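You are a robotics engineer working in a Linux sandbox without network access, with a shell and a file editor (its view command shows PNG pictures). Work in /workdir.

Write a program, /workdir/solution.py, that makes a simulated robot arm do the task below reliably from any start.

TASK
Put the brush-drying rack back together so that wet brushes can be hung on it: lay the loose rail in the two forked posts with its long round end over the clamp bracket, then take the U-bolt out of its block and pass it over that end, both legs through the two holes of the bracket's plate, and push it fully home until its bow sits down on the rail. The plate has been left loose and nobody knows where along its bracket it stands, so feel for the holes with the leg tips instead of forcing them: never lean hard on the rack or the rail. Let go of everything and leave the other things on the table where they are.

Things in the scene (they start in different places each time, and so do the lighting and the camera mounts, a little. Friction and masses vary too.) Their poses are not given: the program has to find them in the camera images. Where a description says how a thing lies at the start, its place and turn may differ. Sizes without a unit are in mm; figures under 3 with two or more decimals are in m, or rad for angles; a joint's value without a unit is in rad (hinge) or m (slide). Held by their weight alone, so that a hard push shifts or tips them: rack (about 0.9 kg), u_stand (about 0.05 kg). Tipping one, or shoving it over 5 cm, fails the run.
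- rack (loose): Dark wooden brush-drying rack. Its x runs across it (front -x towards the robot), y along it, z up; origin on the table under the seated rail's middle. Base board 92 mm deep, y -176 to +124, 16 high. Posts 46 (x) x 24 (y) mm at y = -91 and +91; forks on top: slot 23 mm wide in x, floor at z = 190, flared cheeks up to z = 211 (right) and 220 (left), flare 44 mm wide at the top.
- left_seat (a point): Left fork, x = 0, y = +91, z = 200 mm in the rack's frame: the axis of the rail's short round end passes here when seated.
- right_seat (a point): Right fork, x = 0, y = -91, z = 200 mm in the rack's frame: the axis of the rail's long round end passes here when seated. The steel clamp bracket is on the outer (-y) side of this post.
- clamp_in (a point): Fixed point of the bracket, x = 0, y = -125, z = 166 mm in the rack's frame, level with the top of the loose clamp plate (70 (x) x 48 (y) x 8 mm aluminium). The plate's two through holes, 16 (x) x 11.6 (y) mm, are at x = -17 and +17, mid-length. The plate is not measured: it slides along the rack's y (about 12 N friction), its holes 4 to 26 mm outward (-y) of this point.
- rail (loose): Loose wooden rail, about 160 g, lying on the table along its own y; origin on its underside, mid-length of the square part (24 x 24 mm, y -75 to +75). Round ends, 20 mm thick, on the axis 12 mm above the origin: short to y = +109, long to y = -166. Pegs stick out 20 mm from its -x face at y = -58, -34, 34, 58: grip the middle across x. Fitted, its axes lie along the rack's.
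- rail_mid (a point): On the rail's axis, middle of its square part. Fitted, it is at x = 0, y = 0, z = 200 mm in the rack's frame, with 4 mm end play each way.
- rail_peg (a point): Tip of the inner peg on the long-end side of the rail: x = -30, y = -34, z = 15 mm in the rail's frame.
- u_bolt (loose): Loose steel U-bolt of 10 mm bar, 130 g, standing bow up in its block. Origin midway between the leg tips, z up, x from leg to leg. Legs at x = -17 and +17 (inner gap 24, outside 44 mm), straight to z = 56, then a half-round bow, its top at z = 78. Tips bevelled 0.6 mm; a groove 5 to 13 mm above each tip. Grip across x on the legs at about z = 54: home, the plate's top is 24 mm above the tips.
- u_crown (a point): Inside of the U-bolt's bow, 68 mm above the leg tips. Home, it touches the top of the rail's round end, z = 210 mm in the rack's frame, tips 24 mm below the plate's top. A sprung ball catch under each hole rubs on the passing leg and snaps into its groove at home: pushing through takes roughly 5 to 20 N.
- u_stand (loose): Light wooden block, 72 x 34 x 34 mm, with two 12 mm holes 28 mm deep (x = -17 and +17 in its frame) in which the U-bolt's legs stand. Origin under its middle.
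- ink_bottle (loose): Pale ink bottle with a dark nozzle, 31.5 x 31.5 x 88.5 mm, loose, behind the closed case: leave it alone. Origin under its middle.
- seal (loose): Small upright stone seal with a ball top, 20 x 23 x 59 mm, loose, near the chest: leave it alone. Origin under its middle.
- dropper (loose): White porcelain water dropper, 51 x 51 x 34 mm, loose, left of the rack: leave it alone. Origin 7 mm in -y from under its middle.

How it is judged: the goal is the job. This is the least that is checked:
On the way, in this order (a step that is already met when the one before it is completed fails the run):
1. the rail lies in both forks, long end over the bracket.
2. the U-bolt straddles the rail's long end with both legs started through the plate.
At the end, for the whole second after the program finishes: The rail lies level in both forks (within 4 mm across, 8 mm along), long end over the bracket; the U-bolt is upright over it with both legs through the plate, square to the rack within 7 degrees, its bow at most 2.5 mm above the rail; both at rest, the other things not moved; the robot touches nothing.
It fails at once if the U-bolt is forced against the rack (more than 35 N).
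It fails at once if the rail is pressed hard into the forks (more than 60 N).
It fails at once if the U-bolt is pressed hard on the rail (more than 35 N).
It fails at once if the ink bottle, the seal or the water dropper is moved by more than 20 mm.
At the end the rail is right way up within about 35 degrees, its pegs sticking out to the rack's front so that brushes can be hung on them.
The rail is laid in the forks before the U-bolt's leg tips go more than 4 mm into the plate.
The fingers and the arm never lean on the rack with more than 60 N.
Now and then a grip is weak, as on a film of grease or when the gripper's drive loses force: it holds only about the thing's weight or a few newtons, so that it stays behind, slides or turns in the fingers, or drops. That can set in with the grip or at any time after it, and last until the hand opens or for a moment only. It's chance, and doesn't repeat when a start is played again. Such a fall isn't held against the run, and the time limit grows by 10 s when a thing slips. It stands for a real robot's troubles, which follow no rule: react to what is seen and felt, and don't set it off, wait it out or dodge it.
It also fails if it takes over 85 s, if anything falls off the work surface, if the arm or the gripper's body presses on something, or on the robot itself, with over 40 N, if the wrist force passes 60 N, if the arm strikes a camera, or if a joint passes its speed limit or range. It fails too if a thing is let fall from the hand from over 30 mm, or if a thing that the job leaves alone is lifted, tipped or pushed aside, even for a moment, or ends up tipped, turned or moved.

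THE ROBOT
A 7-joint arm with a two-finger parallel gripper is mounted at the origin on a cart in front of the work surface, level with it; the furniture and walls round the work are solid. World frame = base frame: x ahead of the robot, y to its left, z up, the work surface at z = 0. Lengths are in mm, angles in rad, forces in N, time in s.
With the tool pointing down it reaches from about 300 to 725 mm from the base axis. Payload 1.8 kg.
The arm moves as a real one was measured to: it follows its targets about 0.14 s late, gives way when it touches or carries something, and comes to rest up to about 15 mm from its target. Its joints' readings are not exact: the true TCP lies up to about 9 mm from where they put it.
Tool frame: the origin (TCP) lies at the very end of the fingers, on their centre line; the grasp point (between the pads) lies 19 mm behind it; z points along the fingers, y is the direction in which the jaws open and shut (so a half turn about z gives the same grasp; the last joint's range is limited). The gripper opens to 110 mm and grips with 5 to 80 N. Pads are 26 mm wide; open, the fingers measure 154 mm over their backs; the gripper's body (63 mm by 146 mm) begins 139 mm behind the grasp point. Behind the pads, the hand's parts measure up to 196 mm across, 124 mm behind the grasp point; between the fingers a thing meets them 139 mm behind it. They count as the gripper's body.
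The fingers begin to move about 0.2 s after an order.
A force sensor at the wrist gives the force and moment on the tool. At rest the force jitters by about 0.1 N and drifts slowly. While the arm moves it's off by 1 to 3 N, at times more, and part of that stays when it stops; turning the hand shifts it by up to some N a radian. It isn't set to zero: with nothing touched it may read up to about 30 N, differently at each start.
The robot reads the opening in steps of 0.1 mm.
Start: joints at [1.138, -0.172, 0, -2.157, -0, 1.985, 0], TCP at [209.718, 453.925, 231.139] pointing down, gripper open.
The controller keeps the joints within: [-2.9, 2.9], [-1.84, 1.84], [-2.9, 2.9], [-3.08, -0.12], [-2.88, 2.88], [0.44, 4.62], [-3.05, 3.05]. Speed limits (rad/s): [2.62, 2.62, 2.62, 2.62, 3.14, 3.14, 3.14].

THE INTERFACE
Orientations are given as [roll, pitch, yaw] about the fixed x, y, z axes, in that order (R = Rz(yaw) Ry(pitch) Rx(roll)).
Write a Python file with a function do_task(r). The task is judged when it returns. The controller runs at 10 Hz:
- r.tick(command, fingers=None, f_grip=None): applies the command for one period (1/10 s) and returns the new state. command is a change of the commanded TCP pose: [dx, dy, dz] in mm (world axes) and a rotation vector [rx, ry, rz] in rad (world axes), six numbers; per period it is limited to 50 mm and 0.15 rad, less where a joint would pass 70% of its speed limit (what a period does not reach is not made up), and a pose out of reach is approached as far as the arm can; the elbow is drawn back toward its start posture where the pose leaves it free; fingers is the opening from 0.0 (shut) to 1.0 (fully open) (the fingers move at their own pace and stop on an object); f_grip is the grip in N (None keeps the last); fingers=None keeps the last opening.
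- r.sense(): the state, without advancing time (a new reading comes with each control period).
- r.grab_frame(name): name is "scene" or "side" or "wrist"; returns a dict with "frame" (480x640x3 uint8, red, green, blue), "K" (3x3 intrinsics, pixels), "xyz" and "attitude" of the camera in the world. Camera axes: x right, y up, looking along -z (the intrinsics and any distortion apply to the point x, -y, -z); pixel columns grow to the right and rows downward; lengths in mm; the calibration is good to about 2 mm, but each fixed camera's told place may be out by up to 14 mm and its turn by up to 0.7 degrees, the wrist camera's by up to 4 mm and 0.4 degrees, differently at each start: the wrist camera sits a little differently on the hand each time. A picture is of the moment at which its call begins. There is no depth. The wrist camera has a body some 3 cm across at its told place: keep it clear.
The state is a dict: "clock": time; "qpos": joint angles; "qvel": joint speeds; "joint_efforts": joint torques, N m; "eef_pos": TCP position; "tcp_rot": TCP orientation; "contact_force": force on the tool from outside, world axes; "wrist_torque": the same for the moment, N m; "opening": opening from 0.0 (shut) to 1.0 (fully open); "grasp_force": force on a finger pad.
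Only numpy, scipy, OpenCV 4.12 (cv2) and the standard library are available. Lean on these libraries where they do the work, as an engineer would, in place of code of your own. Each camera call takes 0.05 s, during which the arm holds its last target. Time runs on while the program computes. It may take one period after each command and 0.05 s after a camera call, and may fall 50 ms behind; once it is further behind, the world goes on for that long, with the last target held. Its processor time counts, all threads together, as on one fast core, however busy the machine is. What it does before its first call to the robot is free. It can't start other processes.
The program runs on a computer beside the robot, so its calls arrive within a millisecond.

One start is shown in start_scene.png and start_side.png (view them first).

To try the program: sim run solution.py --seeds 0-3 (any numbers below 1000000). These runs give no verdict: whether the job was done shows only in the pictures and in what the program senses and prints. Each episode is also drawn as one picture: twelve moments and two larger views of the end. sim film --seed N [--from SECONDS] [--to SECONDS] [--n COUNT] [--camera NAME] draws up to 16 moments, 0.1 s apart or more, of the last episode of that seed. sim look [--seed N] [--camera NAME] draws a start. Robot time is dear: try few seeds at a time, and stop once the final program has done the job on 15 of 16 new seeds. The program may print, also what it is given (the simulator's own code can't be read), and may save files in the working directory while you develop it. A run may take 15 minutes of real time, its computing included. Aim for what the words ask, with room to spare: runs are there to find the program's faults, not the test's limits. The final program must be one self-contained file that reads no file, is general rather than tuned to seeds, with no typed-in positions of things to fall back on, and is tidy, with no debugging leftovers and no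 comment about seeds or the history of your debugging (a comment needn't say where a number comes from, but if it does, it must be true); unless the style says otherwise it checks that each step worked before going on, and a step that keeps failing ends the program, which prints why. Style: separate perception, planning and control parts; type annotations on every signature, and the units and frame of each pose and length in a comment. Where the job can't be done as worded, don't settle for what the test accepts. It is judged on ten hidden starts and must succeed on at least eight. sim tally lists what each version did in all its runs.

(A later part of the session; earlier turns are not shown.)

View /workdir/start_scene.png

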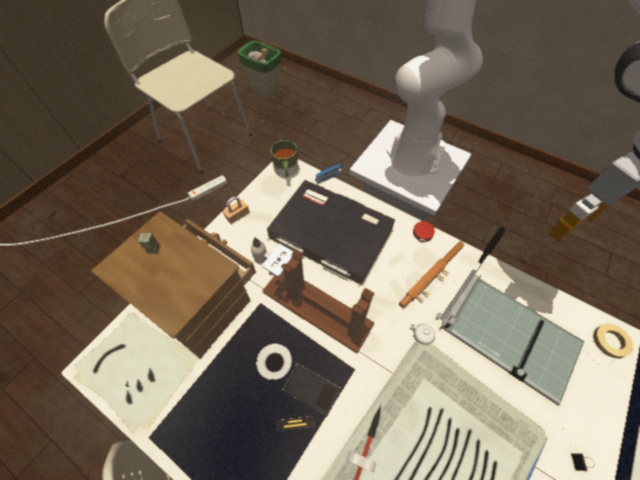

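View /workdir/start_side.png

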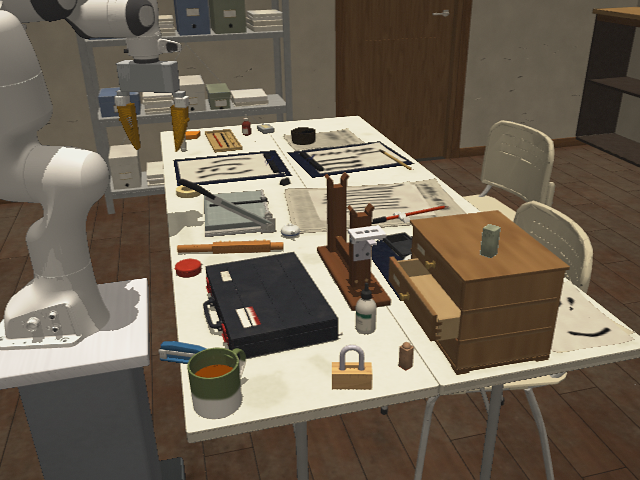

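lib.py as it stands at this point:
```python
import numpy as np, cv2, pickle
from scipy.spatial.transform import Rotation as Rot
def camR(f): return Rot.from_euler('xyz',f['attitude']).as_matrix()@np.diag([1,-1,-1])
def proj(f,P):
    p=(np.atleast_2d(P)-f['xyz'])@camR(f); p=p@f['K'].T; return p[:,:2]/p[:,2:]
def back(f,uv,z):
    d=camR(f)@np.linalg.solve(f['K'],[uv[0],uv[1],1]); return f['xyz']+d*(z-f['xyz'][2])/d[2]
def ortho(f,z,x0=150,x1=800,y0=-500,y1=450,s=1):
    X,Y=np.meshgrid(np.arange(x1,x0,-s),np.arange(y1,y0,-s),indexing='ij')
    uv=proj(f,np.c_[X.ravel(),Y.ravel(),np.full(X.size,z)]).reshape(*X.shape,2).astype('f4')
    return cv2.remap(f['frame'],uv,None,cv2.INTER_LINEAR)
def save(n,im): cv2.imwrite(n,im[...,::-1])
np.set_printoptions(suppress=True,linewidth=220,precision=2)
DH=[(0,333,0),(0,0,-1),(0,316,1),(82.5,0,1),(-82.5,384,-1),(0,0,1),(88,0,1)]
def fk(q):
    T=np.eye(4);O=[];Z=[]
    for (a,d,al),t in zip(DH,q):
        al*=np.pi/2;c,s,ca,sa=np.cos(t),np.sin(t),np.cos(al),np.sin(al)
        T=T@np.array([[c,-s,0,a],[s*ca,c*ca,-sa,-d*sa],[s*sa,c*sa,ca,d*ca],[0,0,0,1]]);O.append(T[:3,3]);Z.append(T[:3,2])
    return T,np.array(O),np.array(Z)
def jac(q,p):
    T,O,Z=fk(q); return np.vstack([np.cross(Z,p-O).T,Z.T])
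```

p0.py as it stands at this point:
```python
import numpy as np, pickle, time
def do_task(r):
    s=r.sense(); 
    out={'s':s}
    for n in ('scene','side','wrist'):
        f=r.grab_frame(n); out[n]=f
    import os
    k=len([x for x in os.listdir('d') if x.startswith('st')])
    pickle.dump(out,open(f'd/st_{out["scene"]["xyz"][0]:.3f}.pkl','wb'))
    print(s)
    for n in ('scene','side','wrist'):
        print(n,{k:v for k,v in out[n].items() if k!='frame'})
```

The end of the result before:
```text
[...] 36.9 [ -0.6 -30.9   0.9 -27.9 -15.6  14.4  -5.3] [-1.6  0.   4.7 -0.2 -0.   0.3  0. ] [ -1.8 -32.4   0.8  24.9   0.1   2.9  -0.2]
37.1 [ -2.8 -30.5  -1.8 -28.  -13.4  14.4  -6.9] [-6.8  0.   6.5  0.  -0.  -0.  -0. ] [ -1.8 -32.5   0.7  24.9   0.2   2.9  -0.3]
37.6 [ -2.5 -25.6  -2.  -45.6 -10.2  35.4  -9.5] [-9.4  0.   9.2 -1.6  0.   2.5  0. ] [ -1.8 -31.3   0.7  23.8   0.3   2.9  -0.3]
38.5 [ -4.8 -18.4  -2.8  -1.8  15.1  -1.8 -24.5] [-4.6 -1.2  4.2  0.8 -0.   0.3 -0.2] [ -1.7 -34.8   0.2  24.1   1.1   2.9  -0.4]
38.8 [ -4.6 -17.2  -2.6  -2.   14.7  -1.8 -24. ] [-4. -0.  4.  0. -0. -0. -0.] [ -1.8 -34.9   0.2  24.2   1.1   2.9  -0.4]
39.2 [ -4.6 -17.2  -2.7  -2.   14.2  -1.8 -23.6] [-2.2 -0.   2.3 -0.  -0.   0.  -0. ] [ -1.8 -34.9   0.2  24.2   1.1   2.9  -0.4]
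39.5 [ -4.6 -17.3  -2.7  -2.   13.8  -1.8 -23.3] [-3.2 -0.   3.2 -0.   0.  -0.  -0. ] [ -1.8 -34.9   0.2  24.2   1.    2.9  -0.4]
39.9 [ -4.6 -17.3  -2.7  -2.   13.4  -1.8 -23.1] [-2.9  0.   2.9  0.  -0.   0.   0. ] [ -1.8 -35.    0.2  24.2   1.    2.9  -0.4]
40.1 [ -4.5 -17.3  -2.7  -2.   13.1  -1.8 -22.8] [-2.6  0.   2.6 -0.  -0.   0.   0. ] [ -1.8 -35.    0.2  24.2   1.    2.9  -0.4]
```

```bash
cd /workdir; cat > idn.py <<'E'
from lib import *
log,fr=pickle.load(open('d/p1.pkl','rb'))
# quasi-static regression: effort = gravity(q) + (Kq + J'KxJ) dq
A=[];b=[];meta=[]
def frames(q):
    T=np.eye(4);o=[]
    for (a,d,al),t in zip(DH,q):
        al*=np.pi/2;c,s,ca,sa=np.cos(t),np.sin(t),np.cos(al),np.sin(al)
        T=T@np.array([[c,-s,0,a/1e3],[s*ca,c*ca,-sa,-d*sa/1e3],[s*sa,c*sa,ca,d*ca/1e3],[0,0,0,1]]);o.append(T)
    return o
def greg(q):
    F=frames(q);G=np.zeros((7,21))
    for k in range(7):
        for a in range(3):
            for j in range(k+1): G[j,3*k+a]=np.cross(F[j][:3,2],F[k][:3,a])[2]
    return G
for i,s in enumerate(log):
    if i<2 or np.abs(s['qvel']).max()>.06 or np.linalg.norm(s['cp']-log[i-1]['cp'])>.6: continue
    J=jac(s['qpos'],s['eef_pos']);J[:3]/=1e3
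    e=np.r_[((s['cp']+log[i-1]['cp'])/2-s['eef_pos'])/1e3,(Rot.from_rotvec(s['cr'])*Rot.from_euler('xyz',s['tcp_rot']).inv()).as_rotvec()]
    eq=np.linalg.pinv(J)@e
    A.append(np.c_[np.diag(eq),J[:3].T@e[:3],J[3:].T@e[3:],greg(s['qpos']),np.eye(7)]);b.append(s['joint_efforts']);meta.append((s['clock'],s['qpos']-log[i-1]['qpos']))
A=np.array(A);b=np.array(b)
w=np.array([.3,1,.3,1,1,1,1])
x=np.linalg.lstsq((A*w[:,None]).reshape(-1,A.shape[2]),(b*w).ravel(),rcond=1e-9)[0]
print(x[:9],x[-7:],(A@x-b).std(0))
tau=A[:,:,:9]@x[:9];v=np.array([m[1] for m in meta])
t2=b-A[:,:,9:30]@x[9:30]
for j in range(7):
    for sg in (1,-1):
        m=sg*v[:,j]>1.5e-4
        if m.any():print(j+1,sg,m.sum(),np.percentile(tau[m,j],[10,50,90]),np.percentile(t2[m,j],[10,50,90]))
    print('   range',tau[:,j].min(),tau[:,j].max())
E
python3 idn.py
```

```text
[102.43  60.44   4.86  16.88  54.74  27.37  12.18 279.83  11.6 ] [ -0.95 -22.69   0.58  24.44   0.52  25.9   -0.02] [0.33 0.12 0.13 0.14 0.06 0.13 0.04]
1 -1 144 [-0.89 -0.49  0.09] [-1.75 -1.61 -1.16]
   range -1.391849417715122 2.9628648399117767
2 1 6 [-2.86 -1.86 -0.66] [-25.65 -24.62 -23.44]
2 -1 6 [-2.68 -2.52 -1.36] [-25.36 -25.16 -23.77]
   range -2.984060445866856 0.14059486186196501
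3 1 144 [-0.35 -0.12  0.19] [0.28 0.39 0.84]
3 -1 1 [2.57 2.57 2.57] [3.55 3.55 3.55]
   range -0.6207367666321619 2.5709142882174376
4 1 31 [0.72 1.16 1.42] [25.18 25.59 25.8 ]
4 -1 17 [-0.55 -0.27  0.71] [23.77 23.9  25.15]
   range -0.7097422879694308 1.8112741254020268
5 1 13 [0.82 0.96 0.97] [1.42 1.45 1.47]
   range -1.2312224441533322 2.3308096687597093
6 1 17 [0.33 0.54 0.66] [26.26 26.33 26.41]
6 -1 42 [-0.81 -0.65 -0.4 ] [25.26 25.3  25.33]
   range -0.8970410200060659 0.6990624283172711
7 1 14 [0.37 0.37 0.53] [0.38 0.38 0.39]
7 -1 4 [-0.38 -0.33 -0.25] [-0.4  -0.37 -0.32]
   range -0.380128600294583 0.610551835250659
```

```bash
cd /workdir; python3 - <<'E'
s=open('idn.py').read()
s=s.replace("    A.append(","    J=jac(s['qpos'],s['eef_pos']-241.3*fk(s['qpos'])[0][:3,2]);J[:3]/=1e3;e=J@eq\n    A.append(")
s=s.replace("w=np.array([.3,1,.3,1,1,1,1])","w=np.array([.05,1,.05,1,1,1,1])")
s+='''
x2=np.r_[40,30,50,25,35,25,10,400,15.]
tau=A[:,:,:9]@x2
y=np.linalg.lstsq((A[:,:,9:]*w[:,None]).reshape(-1,28),((b-tau)*w).ravel(),rcond=1e-9)[0]
print('droid',(A[:,:,9:]@y+tau-b).std(0))
for j in range(7):
    for sg in (1,-1):
        m=sg*v[:,j]>1.5e-4
        if m.any():print(j+1,sg,m.sum(),np.percentile(tau[m,j],[10,50,90]))
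    print('   range',tau[:,j].min(),tau[:,j].max())
'''
open('idn.py','w').write(s)
E
python3 idn.py
```

```text
[ 41.09  31.4  -20.41  23.75  21.25  23.71   9.19 382.67  16.84] [ -0.79 -47.76   0.93  46.33   0.82  45.58  -0.05] [0.15 0.05 0.19 0.05 0.04 0.03 0.04]
1 -1 144 [-0.92 -0.75 -0.22] [-1.75 -1.61 -1.16]
   range -0.977264989175661 2.4839626911905857
2 1 6 [-2.9  -1.73 -0.77] [-50.65 -49.57 -48.51]
2 -1 6 [-2.73 -2.44 -1.4 ] [-50.46 -50.13 -48.98]
   range -2.955548863386756 0.01674690506502176
3 1 144 [-0.56 -0.53 -0.21] [0.36 0.52 0.9 ]
3 -1 1 [2.03 2.03 2.03] [3.49 3.49 3.49]
   range -0.7653614852181818 2.032359050672873
4 1 31 [1.29 1.61 1.68] [47.5  47.9  47.94]
4 -1 17 [-0.36 -0.32  0.77] [45.98 46.04 47.2 ]
   range -0.3700638326284967 1.776582635806776
5 1 13 [0.35 0.46 0.46] [1.26 1.3  1.31]
   range -0.5552726633599911 0.8917179784830718
6 1 17 [0.38 0.41 0.48] [45.95 45.97 46.02]
6 -1 42 [-0.37 -0.33 -0.32] [45.24 45.25 45.27]
   range -0.46691700243373085 0.5330023681194654
7 1 14 [0.43 0.44 0.54] [0.38 0.38 0.39]
7 -1 4 [-0.34 -0.34 -0.31] [-0.4  -0.37 -0.32]
   range -0.3408393706938333 0.6239695971153593
droid [0.14 0.05 0.21 0.06 0.04 0.03 0.04]
1 -1 144 [-0.93 -0.75 -0.22]
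   range -1.0098467402099376 2.543360331815559
2 1 6 [-2.93 -1.73 -0.8 ]
2 -1 6 [-2.76 -2.45 -1.43]
   range -2.9851615083688574 -0.012849870745721092
3 1 144 [-0.77 -0.64 -0.35]
3 -1 1 [2.65 2.65 2.65]
   range -0.9521382131870969 2.6528971004931794
4 1 31 [1.31 1.7  1.77]
4 -1 17 [-0.38 -0.36  0.77]
   range -0.3883394135047904 1.8761695195619643
5 1 13 [0.46 0.65 0.66]
   range -0.7510034133508852 1.1275635963891149
6 1 17 [0.37 0.4  0.46]
6 -1 42 [-0.38 -0.34 -0.33]
   range -0.4664153424037109 0.513203202239744
7 1 14 [0.41 0.41 0.53]
7 -1 4 [-0.35 -0.33 -0.28]
   range -0.3486171558437434 0.6117659154260423
```

```bash
cd /workdir; cat > armsim.py <<'E'
from lib import *
MS=[4.97,.647,3.23,3.59,1.226,1.667,.736+1.1]
CM=[(0,0,-.047),(0,-.029,0),(.0275,.039,-.0665),(-.053,.104,.027),(-.012,.041,-.038),(.06,-.014,-.01),(0,0,.15)]
IN=[.009,.02,.025,.025,.02,.004,.012]
KQ=np.array([40,30,50,25,35,25,10.]);KX=np.array([400,400,400,15,15,15.]);DQ=np.array([4,6,5,5,3,2,1.]);DX=np.array([37,37,37,2,2,2.])
def frames(q):
    T=np.eye(4);o=[]
    for (a,d,al),t in zip(DH,q):
        al*=np.pi/2;c,s,ca,sa=np.cos(t),np.sin(t),np.cos(al),np.sin(al)
        T=T@np.array([[c,-s,0,a/1e3],[s*ca,c*ca,-sa,-d*sa/1e3],[s*sa,c*sa,ca,d*ca/1e3],[0,0,0,1]]);o.append(T)
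    return np.array(o)
def Jat(F,p,k=7):
    J=np.vstack([np.cross(F[:,:3,2],p-F[:,:3,3]).T,F[:,:3,2].T]);J[:,k:]=0;return J
class Sim:
    def __init__(s,q,fr=(1.2,1.3,1,1,.6,.37,.37),bias=(0,-1.3,0,.7,0,0,0),ds=.6,arm=.1,delay=4,ms=1):
        s.q=np.array(q,float);s.q0=s.q.copy();s.qd=s.q.copy();s.v=np.zeros(7);s.t=0;s.fr=np.array(fr);s.b=np.array(bias);s.ds=ds;s.arm=arm;s.ms=ms
        s.p,s.R=s.pose(s.q);s.buf=[s.qd.copy()]*delay;s.ext=lambda p,v:np.zeros(3);s.f=np.zeros(3)
    def pose(s,q):
        T=frames(q)[-1];return (T[:3,3]+.3483*T[:3,2])*1e3,Rot.from_matrix(T[:3,:3])
    def sense(s):
        p,R=s.pose(s.q);return dict(clock=s.t,qpos=s.q.copy(),qvel=s.v+np.random.randn(7)*.003,eef_pos=p,tcp_rot=R.as_euler('xyz'),contact_force=s.f+np.random.randn(3)*.12,wrist_torque=np.zeros(3),opening=1.,grasp_force=0.)
    def tick(s,c,fingers=None,f_grip=None):
        s.p=s.p+c[:3];s.R=Rot.from_rotvec(c[3:])*s.R;old=s.qd.copy()
        for it in range(3):
            p,R=s.pose(s.qd);J=Jat(frames(s.qd),p/1e3);P=np.linalg.pinv(J)
            s.qd=s.qd+P@np.r_[(s.p-p)/1e3,(s.R*R.inv()).as_rotvec()]+(it==0)*.02*(np.eye(7)-P@J)@(s.q0-s.qd)
        F=frames(s.q);M=np.eye(7)*s.arm
        for k in range(7):
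            J=Jat(F,F[k,:3,3]+F[k,:3,:3]@CM[k],k+1);M+=s.ms*MS[k]*J[:3].T@J[:3]+IN[k]*J[3:].T@J[3:]
        J=Jat(F,F[6,:3,3]+.107*F[6,:3,2]);K=np.diag(KQ)+J.T*KX@J;D=s.ds*(np.diag(DQ)+J.T*DX@J)
        p0=F[6,:3,3]+.3483*F[6,:3,2];Jt=Jat(F,p0)[:3];q0=s.q.copy()
        h=.005;A=M+h*D;Al=A.tolist()
        for i in range(20):
            s.buf.append(s.qd);qd=s.buf.pop(0)
            s.f=s.ext((p0+Jt@(s.q-q0))*1e3,Jt@s.v*1e3)
            b=(M@s.v+h*(K@(qd-s.q)-s.b+Jt.T@s.f)).tolist();v=s.v.tolist()
            for it in range(6):
                for j in range(7):
                    r=b[j]-sum(a*x for a,x in zip(Al[j],v))+Al[j][j]*v[j];f=h*s.fr[j]
                    v[j]=(r-f if r>f else r+f if r<-f else 0)/Al[j][j]
            s.v=np.array(v);s.q=s.q+h*s.v
        s.t+=.1;return s.sense()
if __name__=='__main__':
    log,fr=pickle.load(open('d/p1.pkl','rb'))
    for ds in (.4,.6,1):
      for delay in (2,8):
       for arm in (.1,.4):
        S=Sim(fr['start']['s']['qpos'],ds=ds,delay=delay,arm=arm);E=[]
        for s in log[:125]:
            o=S.tick(np.r_[s['cp']-S.p,(Rot.from_rotvec(s['cr'])*S.R.inv()).as_rotvec()]);E.append(o['eef_pos']-s['eef_pos'])
        print(ds,delay,arm,np.sqrt(np.mean(np.square(E),0)),o['qpos'][:3],s['qpos'][:3])
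E
python3 armsim.py
```

```text
0.4 2 0.1 [ 9.8  12.2  15.06] [ 0.41  0.18 -0.58] [-0.    0.17 -0.12]
0.4 2 0.4 [10.25 12.35 15.05] [ 0.42  0.18 -0.58] [-0.    0.17 -0.12]
0.4 8 0.1 [ 7.93  9.57 12.04] [ 0.41  0.18 -0.58] [-0.    0.17 -0.12]
0.4 8 0.4 [ 8.5   9.79 12.17] [ 0.42  0.18 -0.58] [-0.    0.17 -0.12]
0.6 2 0.1 [ 7.84 10.04 12.01] [ 0.41  0.18 -0.58] [-0.    0.17 -0.12]
0.6 2 0.4 [ 8.31 10.12 11.86] [ 0.41  0.18 -0.58] [-0.    0.17 -0.12]
0.6 8 0.1 [5.96 7.44 9.  ] [ 0.41  0.18 -0.58] [-0.    0.17 -0.12]
0.6 8 0.4 [6.6  7.56 8.97] [ 0.41  0.18 -0.58] [-0.    0.17 -0.12]
1 2 0.1 [4.63 6.43 6.88] [ 0.4   0.18 -0.58] [-0.    0.17 -0.12]
1 2 0.4 [5.23 6.42 6.49] [ 0.4   0.18 -0.58] [-0.    0.17 -0.12]
1 8 0.1 [2.91 4.14 3.88] [ 0.4   0.18 -0.58] [-0.    0.17 -0.12]
1 8 0.4 [3.89 4.17 3.64] [ 0.4   0.18 -0.58] [-0.    0.17 -0.12]
```

```bash
cd /workdir; sed -i 's/(it==0)\*.02/(it==0)*.04/; s/ds=.6,arm=.1,delay=4/ds=1,arm=.15,delay=11/' armsim.py; cat > tune.py <<'E'
import os
os.environ['OPENBLAS_NUM_THREADS']='1'
from armsim import *
from multiprocessing import Pool
FR=np.array([1.2,1.3,1,1,.6,.37,.37]);B=np.array([0,-1.3,0,.7,0,0,0])
def ep(P,seed,show=False):
    g=np.random.default_rng(seed);np.random.seed(seed)
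    q=[[-.1,.2,0,-1.65,0,1.85,1.4],[.4,-.1,.1,-2.4,0,2.3,.6]][seed%2]
    S=Sim(q,fr=FR*g.uniform(.7,1.3,7),bias=B+g.normal(0,.3,7)*FR)
    s=S.sense();cp,cR=S.p.copy(),S.R;R=Rot.from_euler('xyz',[np.pi,0,s['tcp_rot'][2]]);p0=cp.copy()
    d=g.normal(0,50,3);u=np.linspace(0,1,11)[1:];u=u**3*(10-15*u+6*u*u)
    refs=[p0+d*x for x in u]+[p0+d]*15;d2=g.normal(0,2,3);refs+=[p0+d+d2]*15+[p0+d+d2-[0,0,1.5*i] for i in range(25)]
    tI=B.copy();H=[p0]*3;E=[];qp=s['qpos']
    for ref in refs:
        F=frames(s['qpos']);J=Jat(F,s['eef_pos']/1e3);Jf=Jat(F,F[6,:3,3]+.107*F[6,:3,2]);K=np.diag(KQ)+Jf.T*KX@Jf;Ji=np.linalg.pinv(J)
        er=(R*Rot.from_euler('xyz',s['tcp_rot']).inv()).as_rotvec()
        eq=Ji@np.r_[(H[-1]-s['eef_pos'])/1e3,er]-P['lead']*Ji@J@s['qvel']
        v=np.linalg.norm(ref-H[-1]);fast=max(v,np.linalg.norm(H[-1]-H[-2]))>6
        if fast:
            dq=Ji[:,:3]@(ref-H[-2])/1e3; tI+=.5*(B+P['ff']*FR*np.tanh(dq/.003)-tI)
        else:
            tI+=FR*P['step']*np.clip(eq/P['eps']/np.array([1,1,1,1.5,P['w'],P['w'],5]),-1,1)+P['ki']*K@eq
            tI=np.clip(tI,B-2.2*FR,B+2.2*FR)
        o=J@np.linalg.solve(K,tI);np_,nR=ref+o[:3]*1e3,Rot.from_rotvec(o[3:])*R
        s=S.tick(np.r_[np_-cp,(nR*cR.inv()).as_rotvec()]);cp,cR=np_,nR;H.append(ref)
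        E.append(np.r_[s['eef_pos']-ref,np.degrees(er)])
    E=np.array(E)
    if show:print(E[10::2])
    W=np.array([1,1,1,1.5,1.5,1.5])
    a=np.sqrt(((E[np.r_[17:25,32:40]]*W)**2).sum(1)).mean();b=np.sqrt(((E[42:]*W*[1,1,0,1,1,1])**2).sum(1)).mean()
    return a,b
def ev(P): return np.mean([ep(P,s) for s in range(8)],0)
if __name__=='__main__':
    g=np.random.default_rng(0)
    Ps=[dict(lead=g.uniform(.05,.3),ff=g.uniform(0,1),step=g.uniform(.05,.6),eps=10**g.uniform(-3.3,-2.2),ki=g.uniform(0,.6),w=g.uniform(1.5,4)) for i in range(160)]
    R=np.array(Pool(4).map(ev,Ps))
    o=np.argsort(R.sum(1))
    for i in list(o[:12])+list(o[40::40]):print(R[i],{k:round(v,4) for k,v in Ps[i].items()})
    ep(Ps[o[0]],10,True)
E
time python3 tune.py
```

```text
[0.56 0.51] {'lead': 0.2038, 'ff': 0.3837, 'step': 0.5985, 'eps': 0.006, 'ki': 0.4113, 'w': 3.1261}
[0.57 0.52] {'lead': 0.2092, 'ff': 0.2698, 'step': 0.0725, 'eps': 0.0005, 'ki': 0.488, 'w': 3.7819}
[0.56 0.56] {'lead': 0.27, 'ff': 0.8123, 'step': 0.4173, 'eps': 0.0057, 'ki': 0.5554, 'w': 3.3706}
[0.59 0.53] {'lead': 0.182, 'ff': 0.8533, 'step': 0.1487, 'eps': 0.0017, 'ki': 0.3495, 'w': 3.4246}
[0.55 0.58] {'lead': 0.2524, 'ff': 0.5605, 'step': 0.2086, 'eps': 0.0014, 'ki': 0.4909, 'w': 3.0663}
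[0.51 0.63] {'lead': 0.2279, 'ff': 0.8441, 'step': 0.4228, 'eps': 0.0013, 'ki': 0.3454, 'w': 2.9085}
[0.56 0.58] {'lead': 0.263, 'ff': 0.8221, 'step': 0.2652, 'eps': 0.0016, 'ki': 0.4944, 'w': 3.2017}
[0.58 0.56] {'lead': 0.2592, 'ff': 0.7576, 'step': 0.4302, 'eps': 0.0051, 'ki': 0.4937, 'w': 1.9477}
[0.58 0.57] {'lead': 0.1941, 'ff': 0.7954, 'step': 0.2325, 'eps': 0.0009, 'ki': 0.4352, 'w': 2.6897}
[0.6  0.55] {'lead': 0.2072, 'ff': 0.2514, 'step': 0.1654, 'eps': 0.0024, 'ki': 0.2982, 'w': 1.9682}
[0.6  0.56] {'lead': 0.18, 'ff': 0.4267, 'step': 0.0723, 'eps': 0.0008, 'ki': 0.567, 'w': 1.9064}
[0.61 0.55] {'lead': 0.157, 'ff': 0.843, 'step': 0.0947, 'eps': 0.0046, 'ki': 0.565, 'w': 2.1547}
[0.61 0.67] {'lead': 0.2736, 'ff': 0.8598, 'step': 0.3436, 'eps': 0.0013, 'ki': 0.4278, 'w': 3.2734}
[0.72 0.72] {'lead': 0.1599, 'ff': 0.7736, 'step': 0.3255, 'eps': 0.0008, 'ki': 0.1776, 'w': 2.936}
[1.17 0.77] {'lead': 0.1361, 'ff': 0.4303, 'step': 0.5813, 'eps': 0.0021, 'ki': 0.1553, 'w': 2.1042}
[[ 4.29 -0.19  0.75  0.26  0.25  0.39]
 [ 1.11  0.88 -2.72  0.13 -0.2   0.35]
 [ 0.58  1.32  0.9   0.05 -0.14 -0.  ]
 [ 0.07  0.94  0.51  0.05  0.08 -0.02]
 [-0.32  0.15  0.12 -0.02  0.    0.06]
 [-0.37  0.16 -0.32 -0.03 -0.02 -0.  ]
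 [-0.25  0.14 -0.29 -0.03 -0.04 -0.  ]
 [-0.15  0.12 -0.27 -0.03 -0.01 -0.  ]
 [ 3.59  0.46 -1.   -0.02 -0.01 -0.  ]
 [ 0.91  0.96  0.12 -0.02  0.04 -0.  ]
 [-0.4   0.56  0.81 -0.05  0.06 -0.03]
 [-0.57 -0.01  0.37 -0.04  0.05 -0.02]
 [-0.58 -0.11 -0.69 -0.06 -0.05  0.03]
 [-0.31 -0.17 -0.58 -0.05 -0.04  0.03]
 [ 0.28 -0.29  0.19 -0.04  0.01  0.03]
 [ 0.34 -0.3   0.27 -0.03  0.07  0.03]
 [ 0.26 -0.29  2.57 -0.03  0.06  0.03]
 [-0.02 -0.25  2.43 -0.05 -0.06  0.03]
 [-0.41 -0.18  2.59 -0.04 -0.03  0.03]
 [ 0.55 -0.39  3.74 -0.05 -0.05  0.03]
 [-0.75 -0.13  2.88 -0.02  0.09  0.03]
 [ 0.46 -0.4   4.54 -0.04 -0.01  0.04]
 [-0.03 -0.04  2.22 -0.01  0.11  0.03]
 [ 0.37  0.06  3.25 -0.05 -0.1  -0.01]
 [ 0.18  0.15  3.26 -0.01  0.08 -0.01]
 [-0.31  0.38  3.6  -0.03 -0.03 -0.01]
 [ 0.29  0.23  3.16 -0.01  0.04 -0.02]
 [-0.42  0.37  3.21 -0.02 -0.02 -0.02]]

real	1m10.837s
user	4m21.391s
sys	0m0.194s
```

```bash
cd /workdir; sed -i '/print/d; $d' p0.py; python3 - <<'E'
s=open('p0.py').read().rstrip().split('\n')
if s[-1].strip().startswith('for n'): s=s[:-1]
open('p0.py','w').write('\n'.join(s)+'\n')
E
sim run p0.py --seeds 2-15 | tail -2; python3 -c "
from lib import *
import glob,os
O=[pickle.load(open(f,'rb')) for f in sorted(glob.glob('d/st_*'),key=os.path.getmtime)]
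im=[ortho(o['scene'],12,s=2) for o in O]
save('a.png',np.vstack([np.hstack(im[i:i+4]) for i in range(0,16,4)]))
im=[o['wrist']['frame'][220:,130:610] for o in O]
save('b.png',np.vstack([np.hstack(im[i:i+4]) for i in range(0,16,4)]))
log,fr=pickle.load(open('d/p1.pkl','rb'))
def h(n,im,x,y): p=im[y-1:y+2,x-1:x+2].mean((0,1));print(n,p.round(),cv2.cvtColor(p[None,None].astype('f4'),cv2.COLOR_RGB2HSV)[0,0])
sc=fr['start']['scene']['frame'];sd=fr['start']['side']['frame']
for a in [('rail',sc,427,265),('rack',sc,330,322),('rackdark',sc,296,288),('block',sc,250,205),('blockside',sc,256,209),('chest',sc,160,280),('floor',sc,100,180),('rail',sd,250,247),('rack',sd,335,215),('base',sd,332,272),('block',sd,312,374),('blocktop',sd,328,360),('drawer',sd,445,320),('seal',sd,396,327)]:h(*a)
w=lambda k:fr[k]['wrist']['frame']
for a in [('rail',w('rail120'),342,150),('rails',w('rail120'),342,220),('fing',w('rail120'),230,300),('fing',w('rail120'),500,300),('rack',w('rack330'),300,200),('rackd',w('rack330'),325,300),('fork',w('rack330'),325,355),('block',w('u110'),275,275),('blocks',w('u110'),365,260),('bolt',w('u110'),350,270),('shadow',w('u110'),300,180)]:h(*a)
"
```

View /workdir/a.png

View /workdir/b.png

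```text
  peaks (forces smoothed over 0.04 s; joint_speed as a share of its limit): {'wrist_N': 0.05, 'joint_speed': 0.0}
14 run
rail [204. 132.  79.] [ 25.69   0.61 203.56]
rack [121.  79.  55.] [ 22.34   0.54 120.67]
rackdark [77. 58. 45.] [24.13  0.41 76.78]
block [222. 173. 119.] [ 31.69   0.46 221.89]
blockside [160. 120.  82.] [ 28.97   0.49 160.44]
chest [152. 105.  62.] [ 28.81   0.59 151.67]
floor [74. 52. 37.] [23.96  0.5  74.33]
rail [157.  99.  53.] [ 26.72   0.66 156.67]
rack [68. 45. 30.] [24.07  0.55 68.  ]
base [71. 47. 31.] [23.73  0.56 70.78]
block [143. 106.  70.] [ 29.32   0.51 143.  ]
blocktop [239. 189. 119.] [ 35.22   0.5  239.33]
drawer [88. 67. 45.] [30.69  0.49 88.22]
seal [107.  82.  60.] [ 27.66   0.44 107.33]
rail [170. 105.  63.] [ 23.31   0.63 170.33]
rails [76. 46. 28.] [22.57  0.63 75.56]
fing [77. 51. 22.] [32.3   0.72 76.78]
fing [71. 46. 20.] [30.85  0.72 71.33]
rack [108.  62.  39.] [ 19.45   0.64 107.89]
rackd [41. 24. 16.] [20.    0.6  40.56]
fork [100.  58.  37.] [20.25  0.62 99.56]
block [249. 216. 154.] [ 39.06   0.38 249.33]
blocks [130.  95.  65.] [ 27.73   0.5  130.  ]
bolt [92. 89. 85.] [30.48  0.08 92.33]
shadow [134. 127. 111.] [ 40.58   0.17 134.22]
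```

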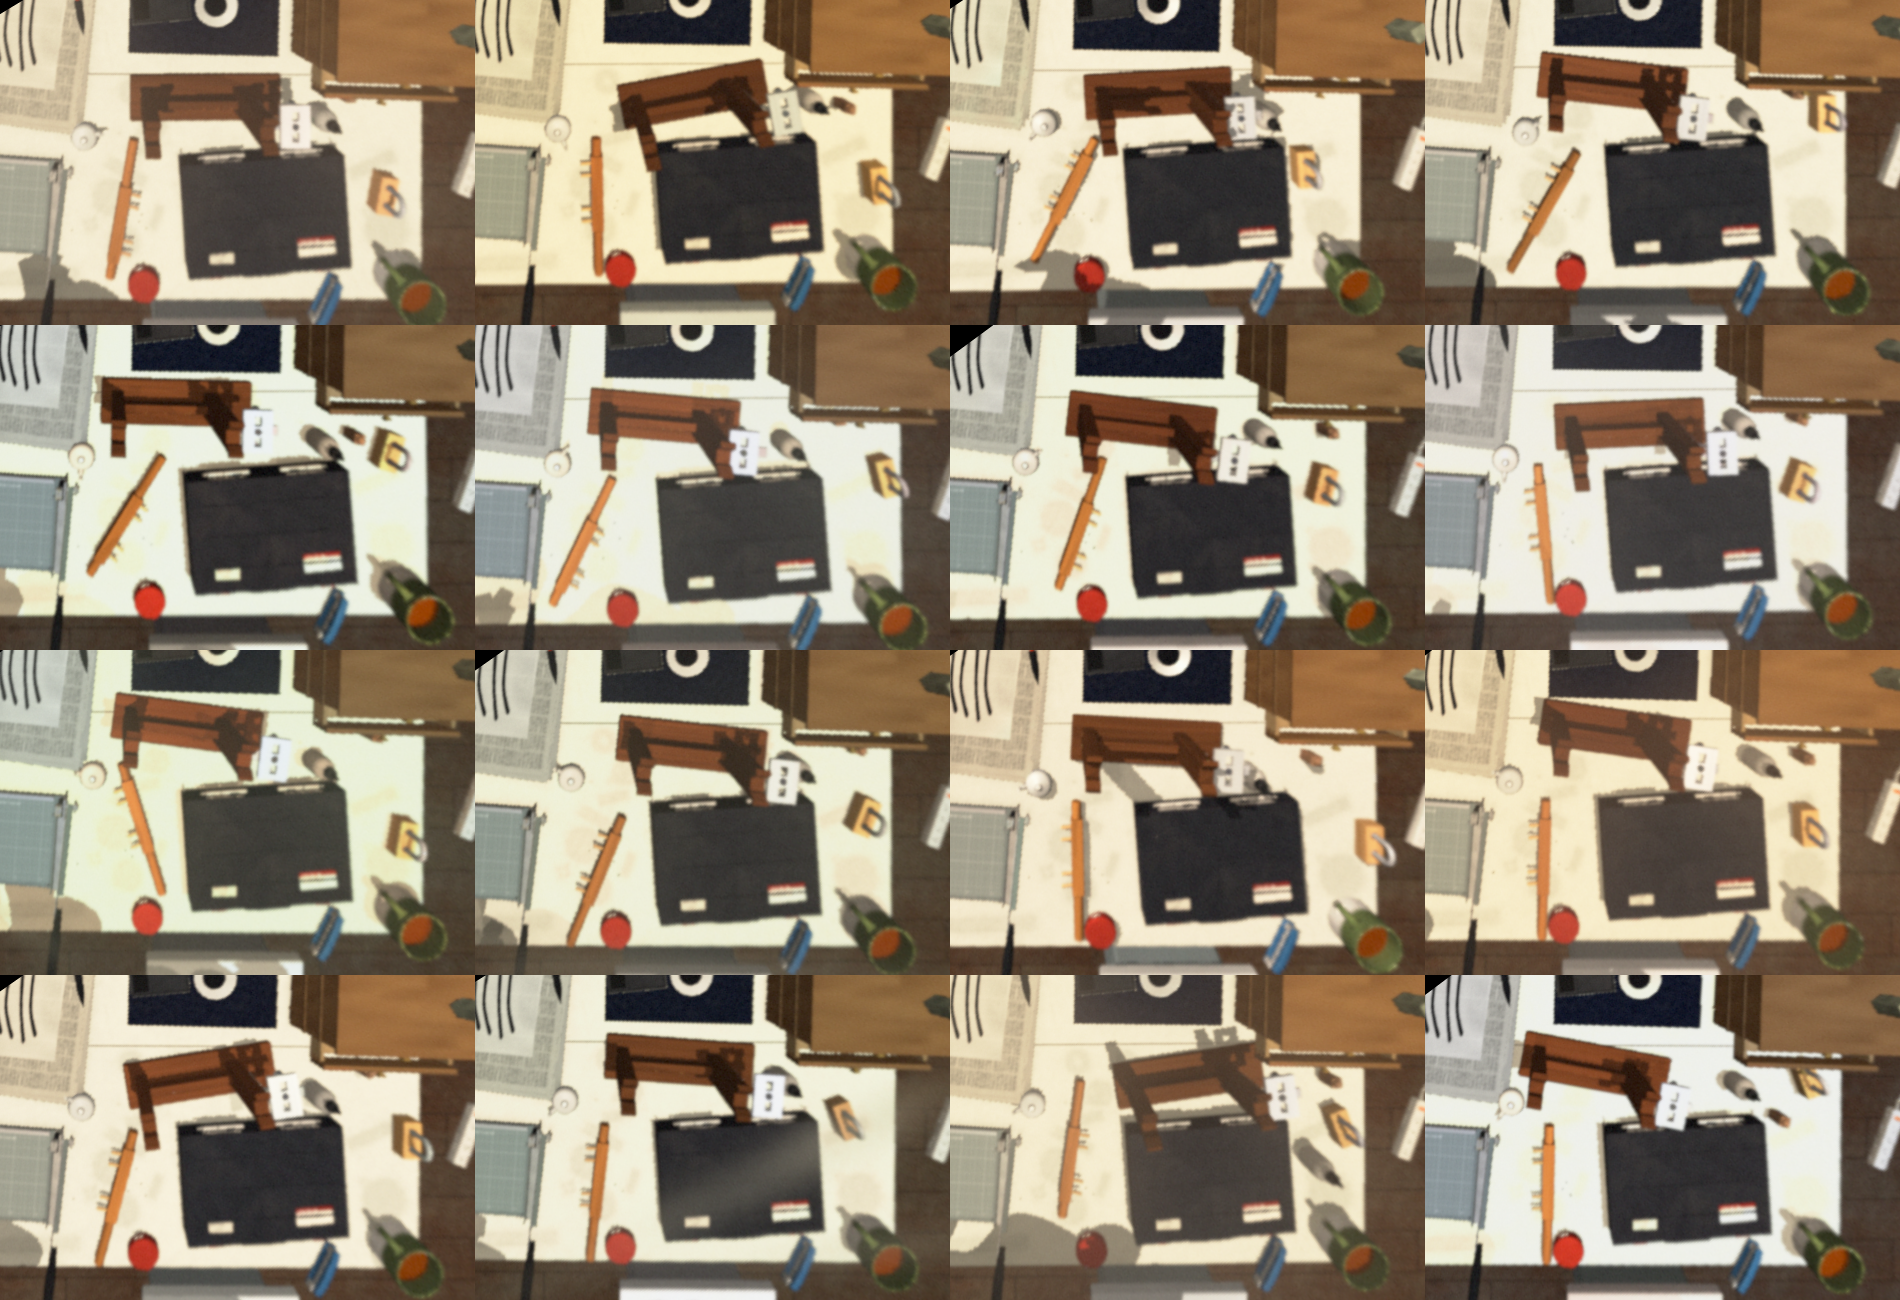

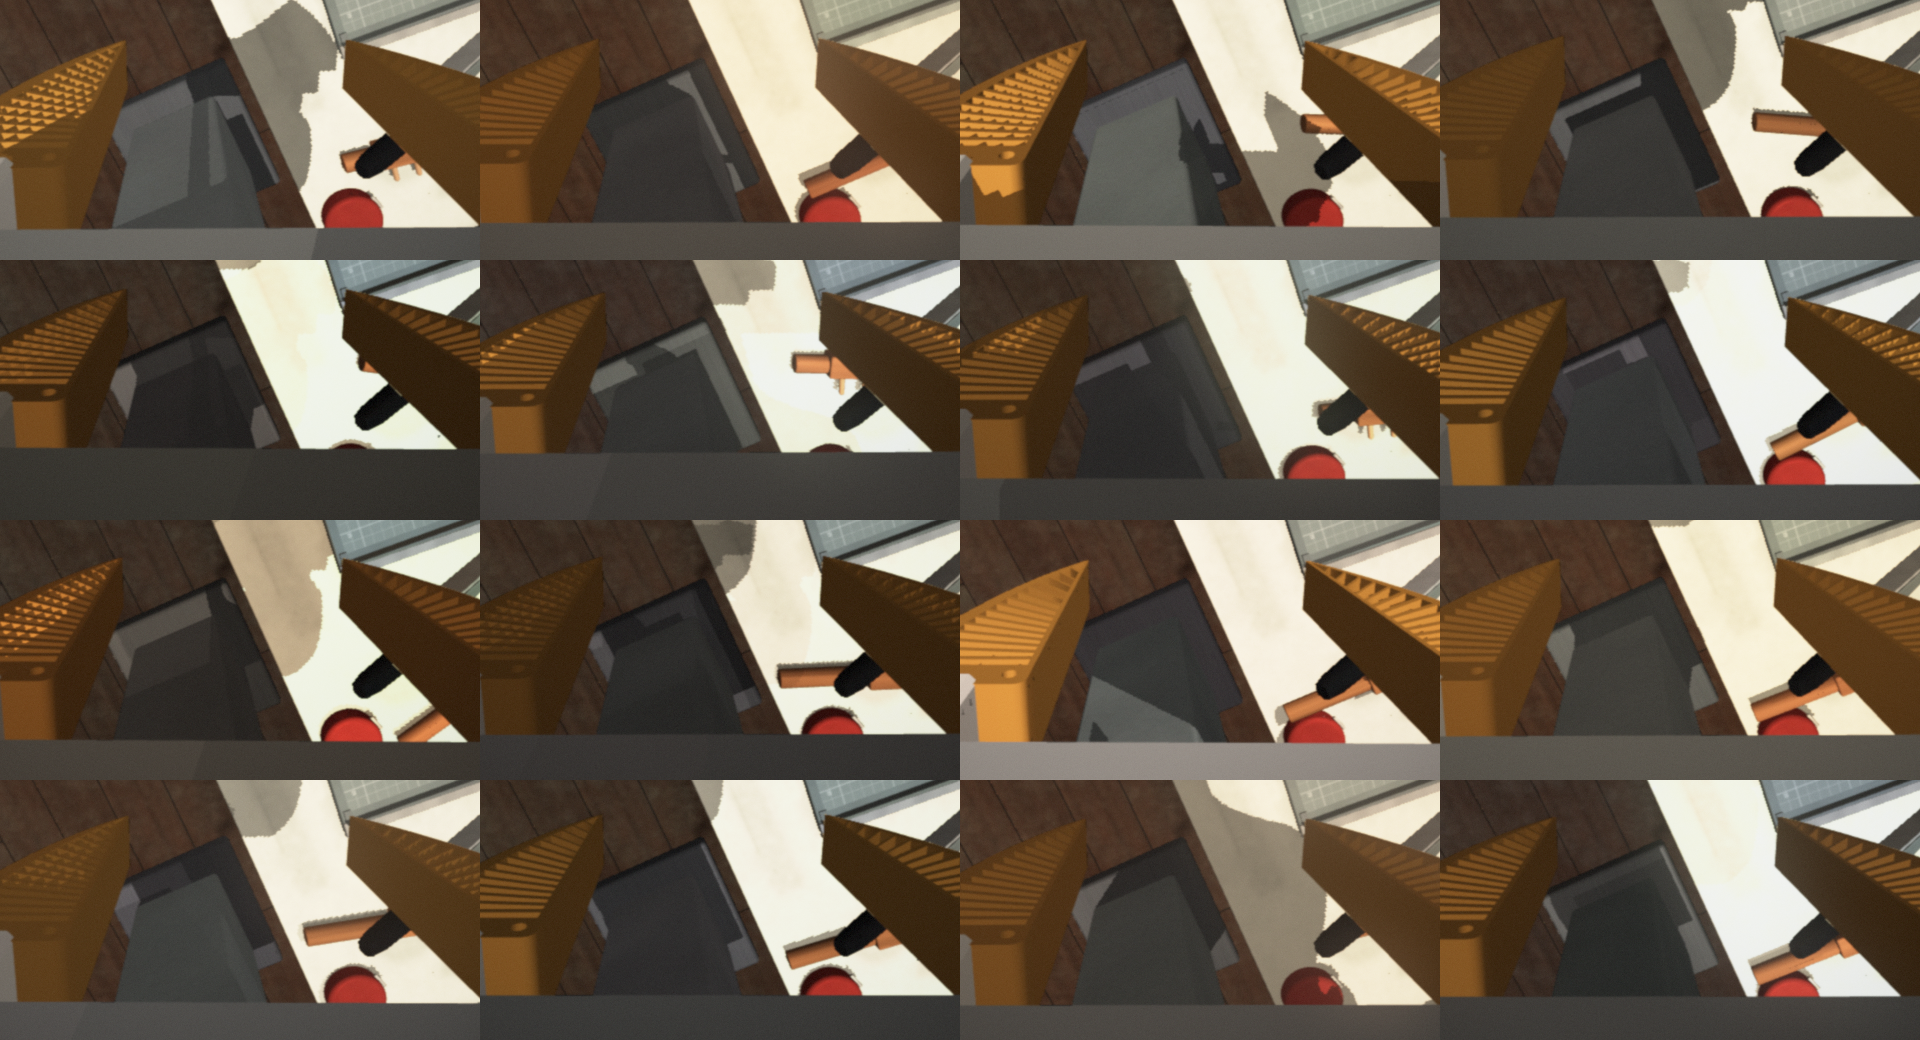

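```bash
cd /workdir; cat > fg.py <<'E'
from lib import *
from scipy.optimize import least_squares
from scipy.ndimage import map_coordinates as mc
log,fr=pickle.load(open('d/p1.pkl','rb'))
def line(k,a,b):
    im=fr[k]['wrist']['frame'][...,2].astype(float);a=np.array(a,float);b=np.array(b,float);d=(b-a)/np.linalg.norm(b-a);n=np.array([d[1],-d[0]]);P=[]
    for u in np.linspace(.1,.9,30):
        t=np.arange(-5,5.01,.1);p=a+u*(b-a)+t[:,None]*n;v=mc(im,[p[:,1],p[:,0]],order=1);P.append(p[np.argmin(abs(v-(v[0]+v[-1])/2))])
    l=cv2.fitLine(np.array(P,'f4'),cv2.DIST_HUBER,0,.01,.01).ravel();return np.cross([l[2],l[3],1],[l[2]+l[0],l[3]+l[1],1])
X=lambda a,b:(lambda c:c[:2]/c[2])(np.cross(a,b))
k='rail120'
L=[line(k,(255,260),(205,279)),line(k,(255.5,260),(256.5,309)),line(k,(256.5,309),(222,410))]
R=[line('start',(476,260),(526,274)),line('start',(476,260),(473,308)),line('start',(473,308),(512,347))]
C=np.array([X(L[0],L[1]),X(L[1],L[2]),X(R[0],R[1]),X(R[1],R[2])]);print(C)
s=fr['start']['s'];Rt=Rot.from_euler('xyz',s['tcp_rot']);f=dict(fr['start']['wrist']);p0=Rt.inv().apply(f['xyz']-s['eef_pos']);f['attitude']=(Rt.inv()*Rot.from_euler('xyz',f['attitude'])).as_euler('xyz')
def res(x):
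    f['xyz']=p0+x[:3];w=x[3];return (proj(f,[[w,-55,0],[-w,-55,0],[w,55,0],[-w,55,0]])-C).ravel()
o=least_squares(res,[0,0,0,13]);print(o.x,res(o.x))
def ony(uv,y):
    d=camR(f)@np.linalg.solve(f['K'],[uv[0],uv[1],1]);return f['xyz']+d*(y-f['xyz'][1])/d[1]
at=lambda l,v:(-(l[1]*v+l[2])/l[0],v)
print(ony(at(L[2],400),-55),ony(at(R[2],345),55),ony((610,447),55))
print('near inner',ony((330,377),-22),ony((520,377),22),ony((394,377),0))
for v in (270,280):
  for l in (L[0],R[0]):
    uv=at(l,v);d=camR(f)@np.linalg.solve(f['K'],[uv[0],uv[1],1]);print([f['xyz']+d*(x-f['xyz'][0])/d[0] for x in (13,14)])
z=lambda im:cv2.resize(im[240:,:],None,fx=3,fy=3,interpolation=cv2.INTER_CUBIC)
save('a.png',np.vstack([z(fr['start']['wrist']['frame']),z(fr['u110']['wrist']['frame'])]))
E
python3 fg.py
```

View /workdir/a.png

```text
[[255.4  258.8 ]
 [256.88 308.91]
 [475.33 258.51]
 [471.97 307.82]]
[ 3.14 -0.61  3.08 13.09] [ 0.06 -0.11 -0.06 -0.53  0.13  0.11 -0.13  0.52]
[-15.21 -55.   -81.96] [-12.5   55.   -44.99] [ -12.43   55.   -109.9 ]
near inner [  17.29  -22.   -126.43] [  15.57   22.   -123.27] [ -4.52   0.   -86.23]
[array([ 13.  , -66.25, -20.92]), array([ 14.  , -65.5 , -24.56])]
[array([ 13.  ,  67.36, -21.07]), array([ 14.  ,  65.66, -24.7 ])]
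[array([ 13.  , -74.65, -36.72]), array([ 14.  , -73.75, -40.07])]
[array([ 13.  ,  76.26, -36.86]), array([ 14.  ,  74.39, -40.2 ])]
```

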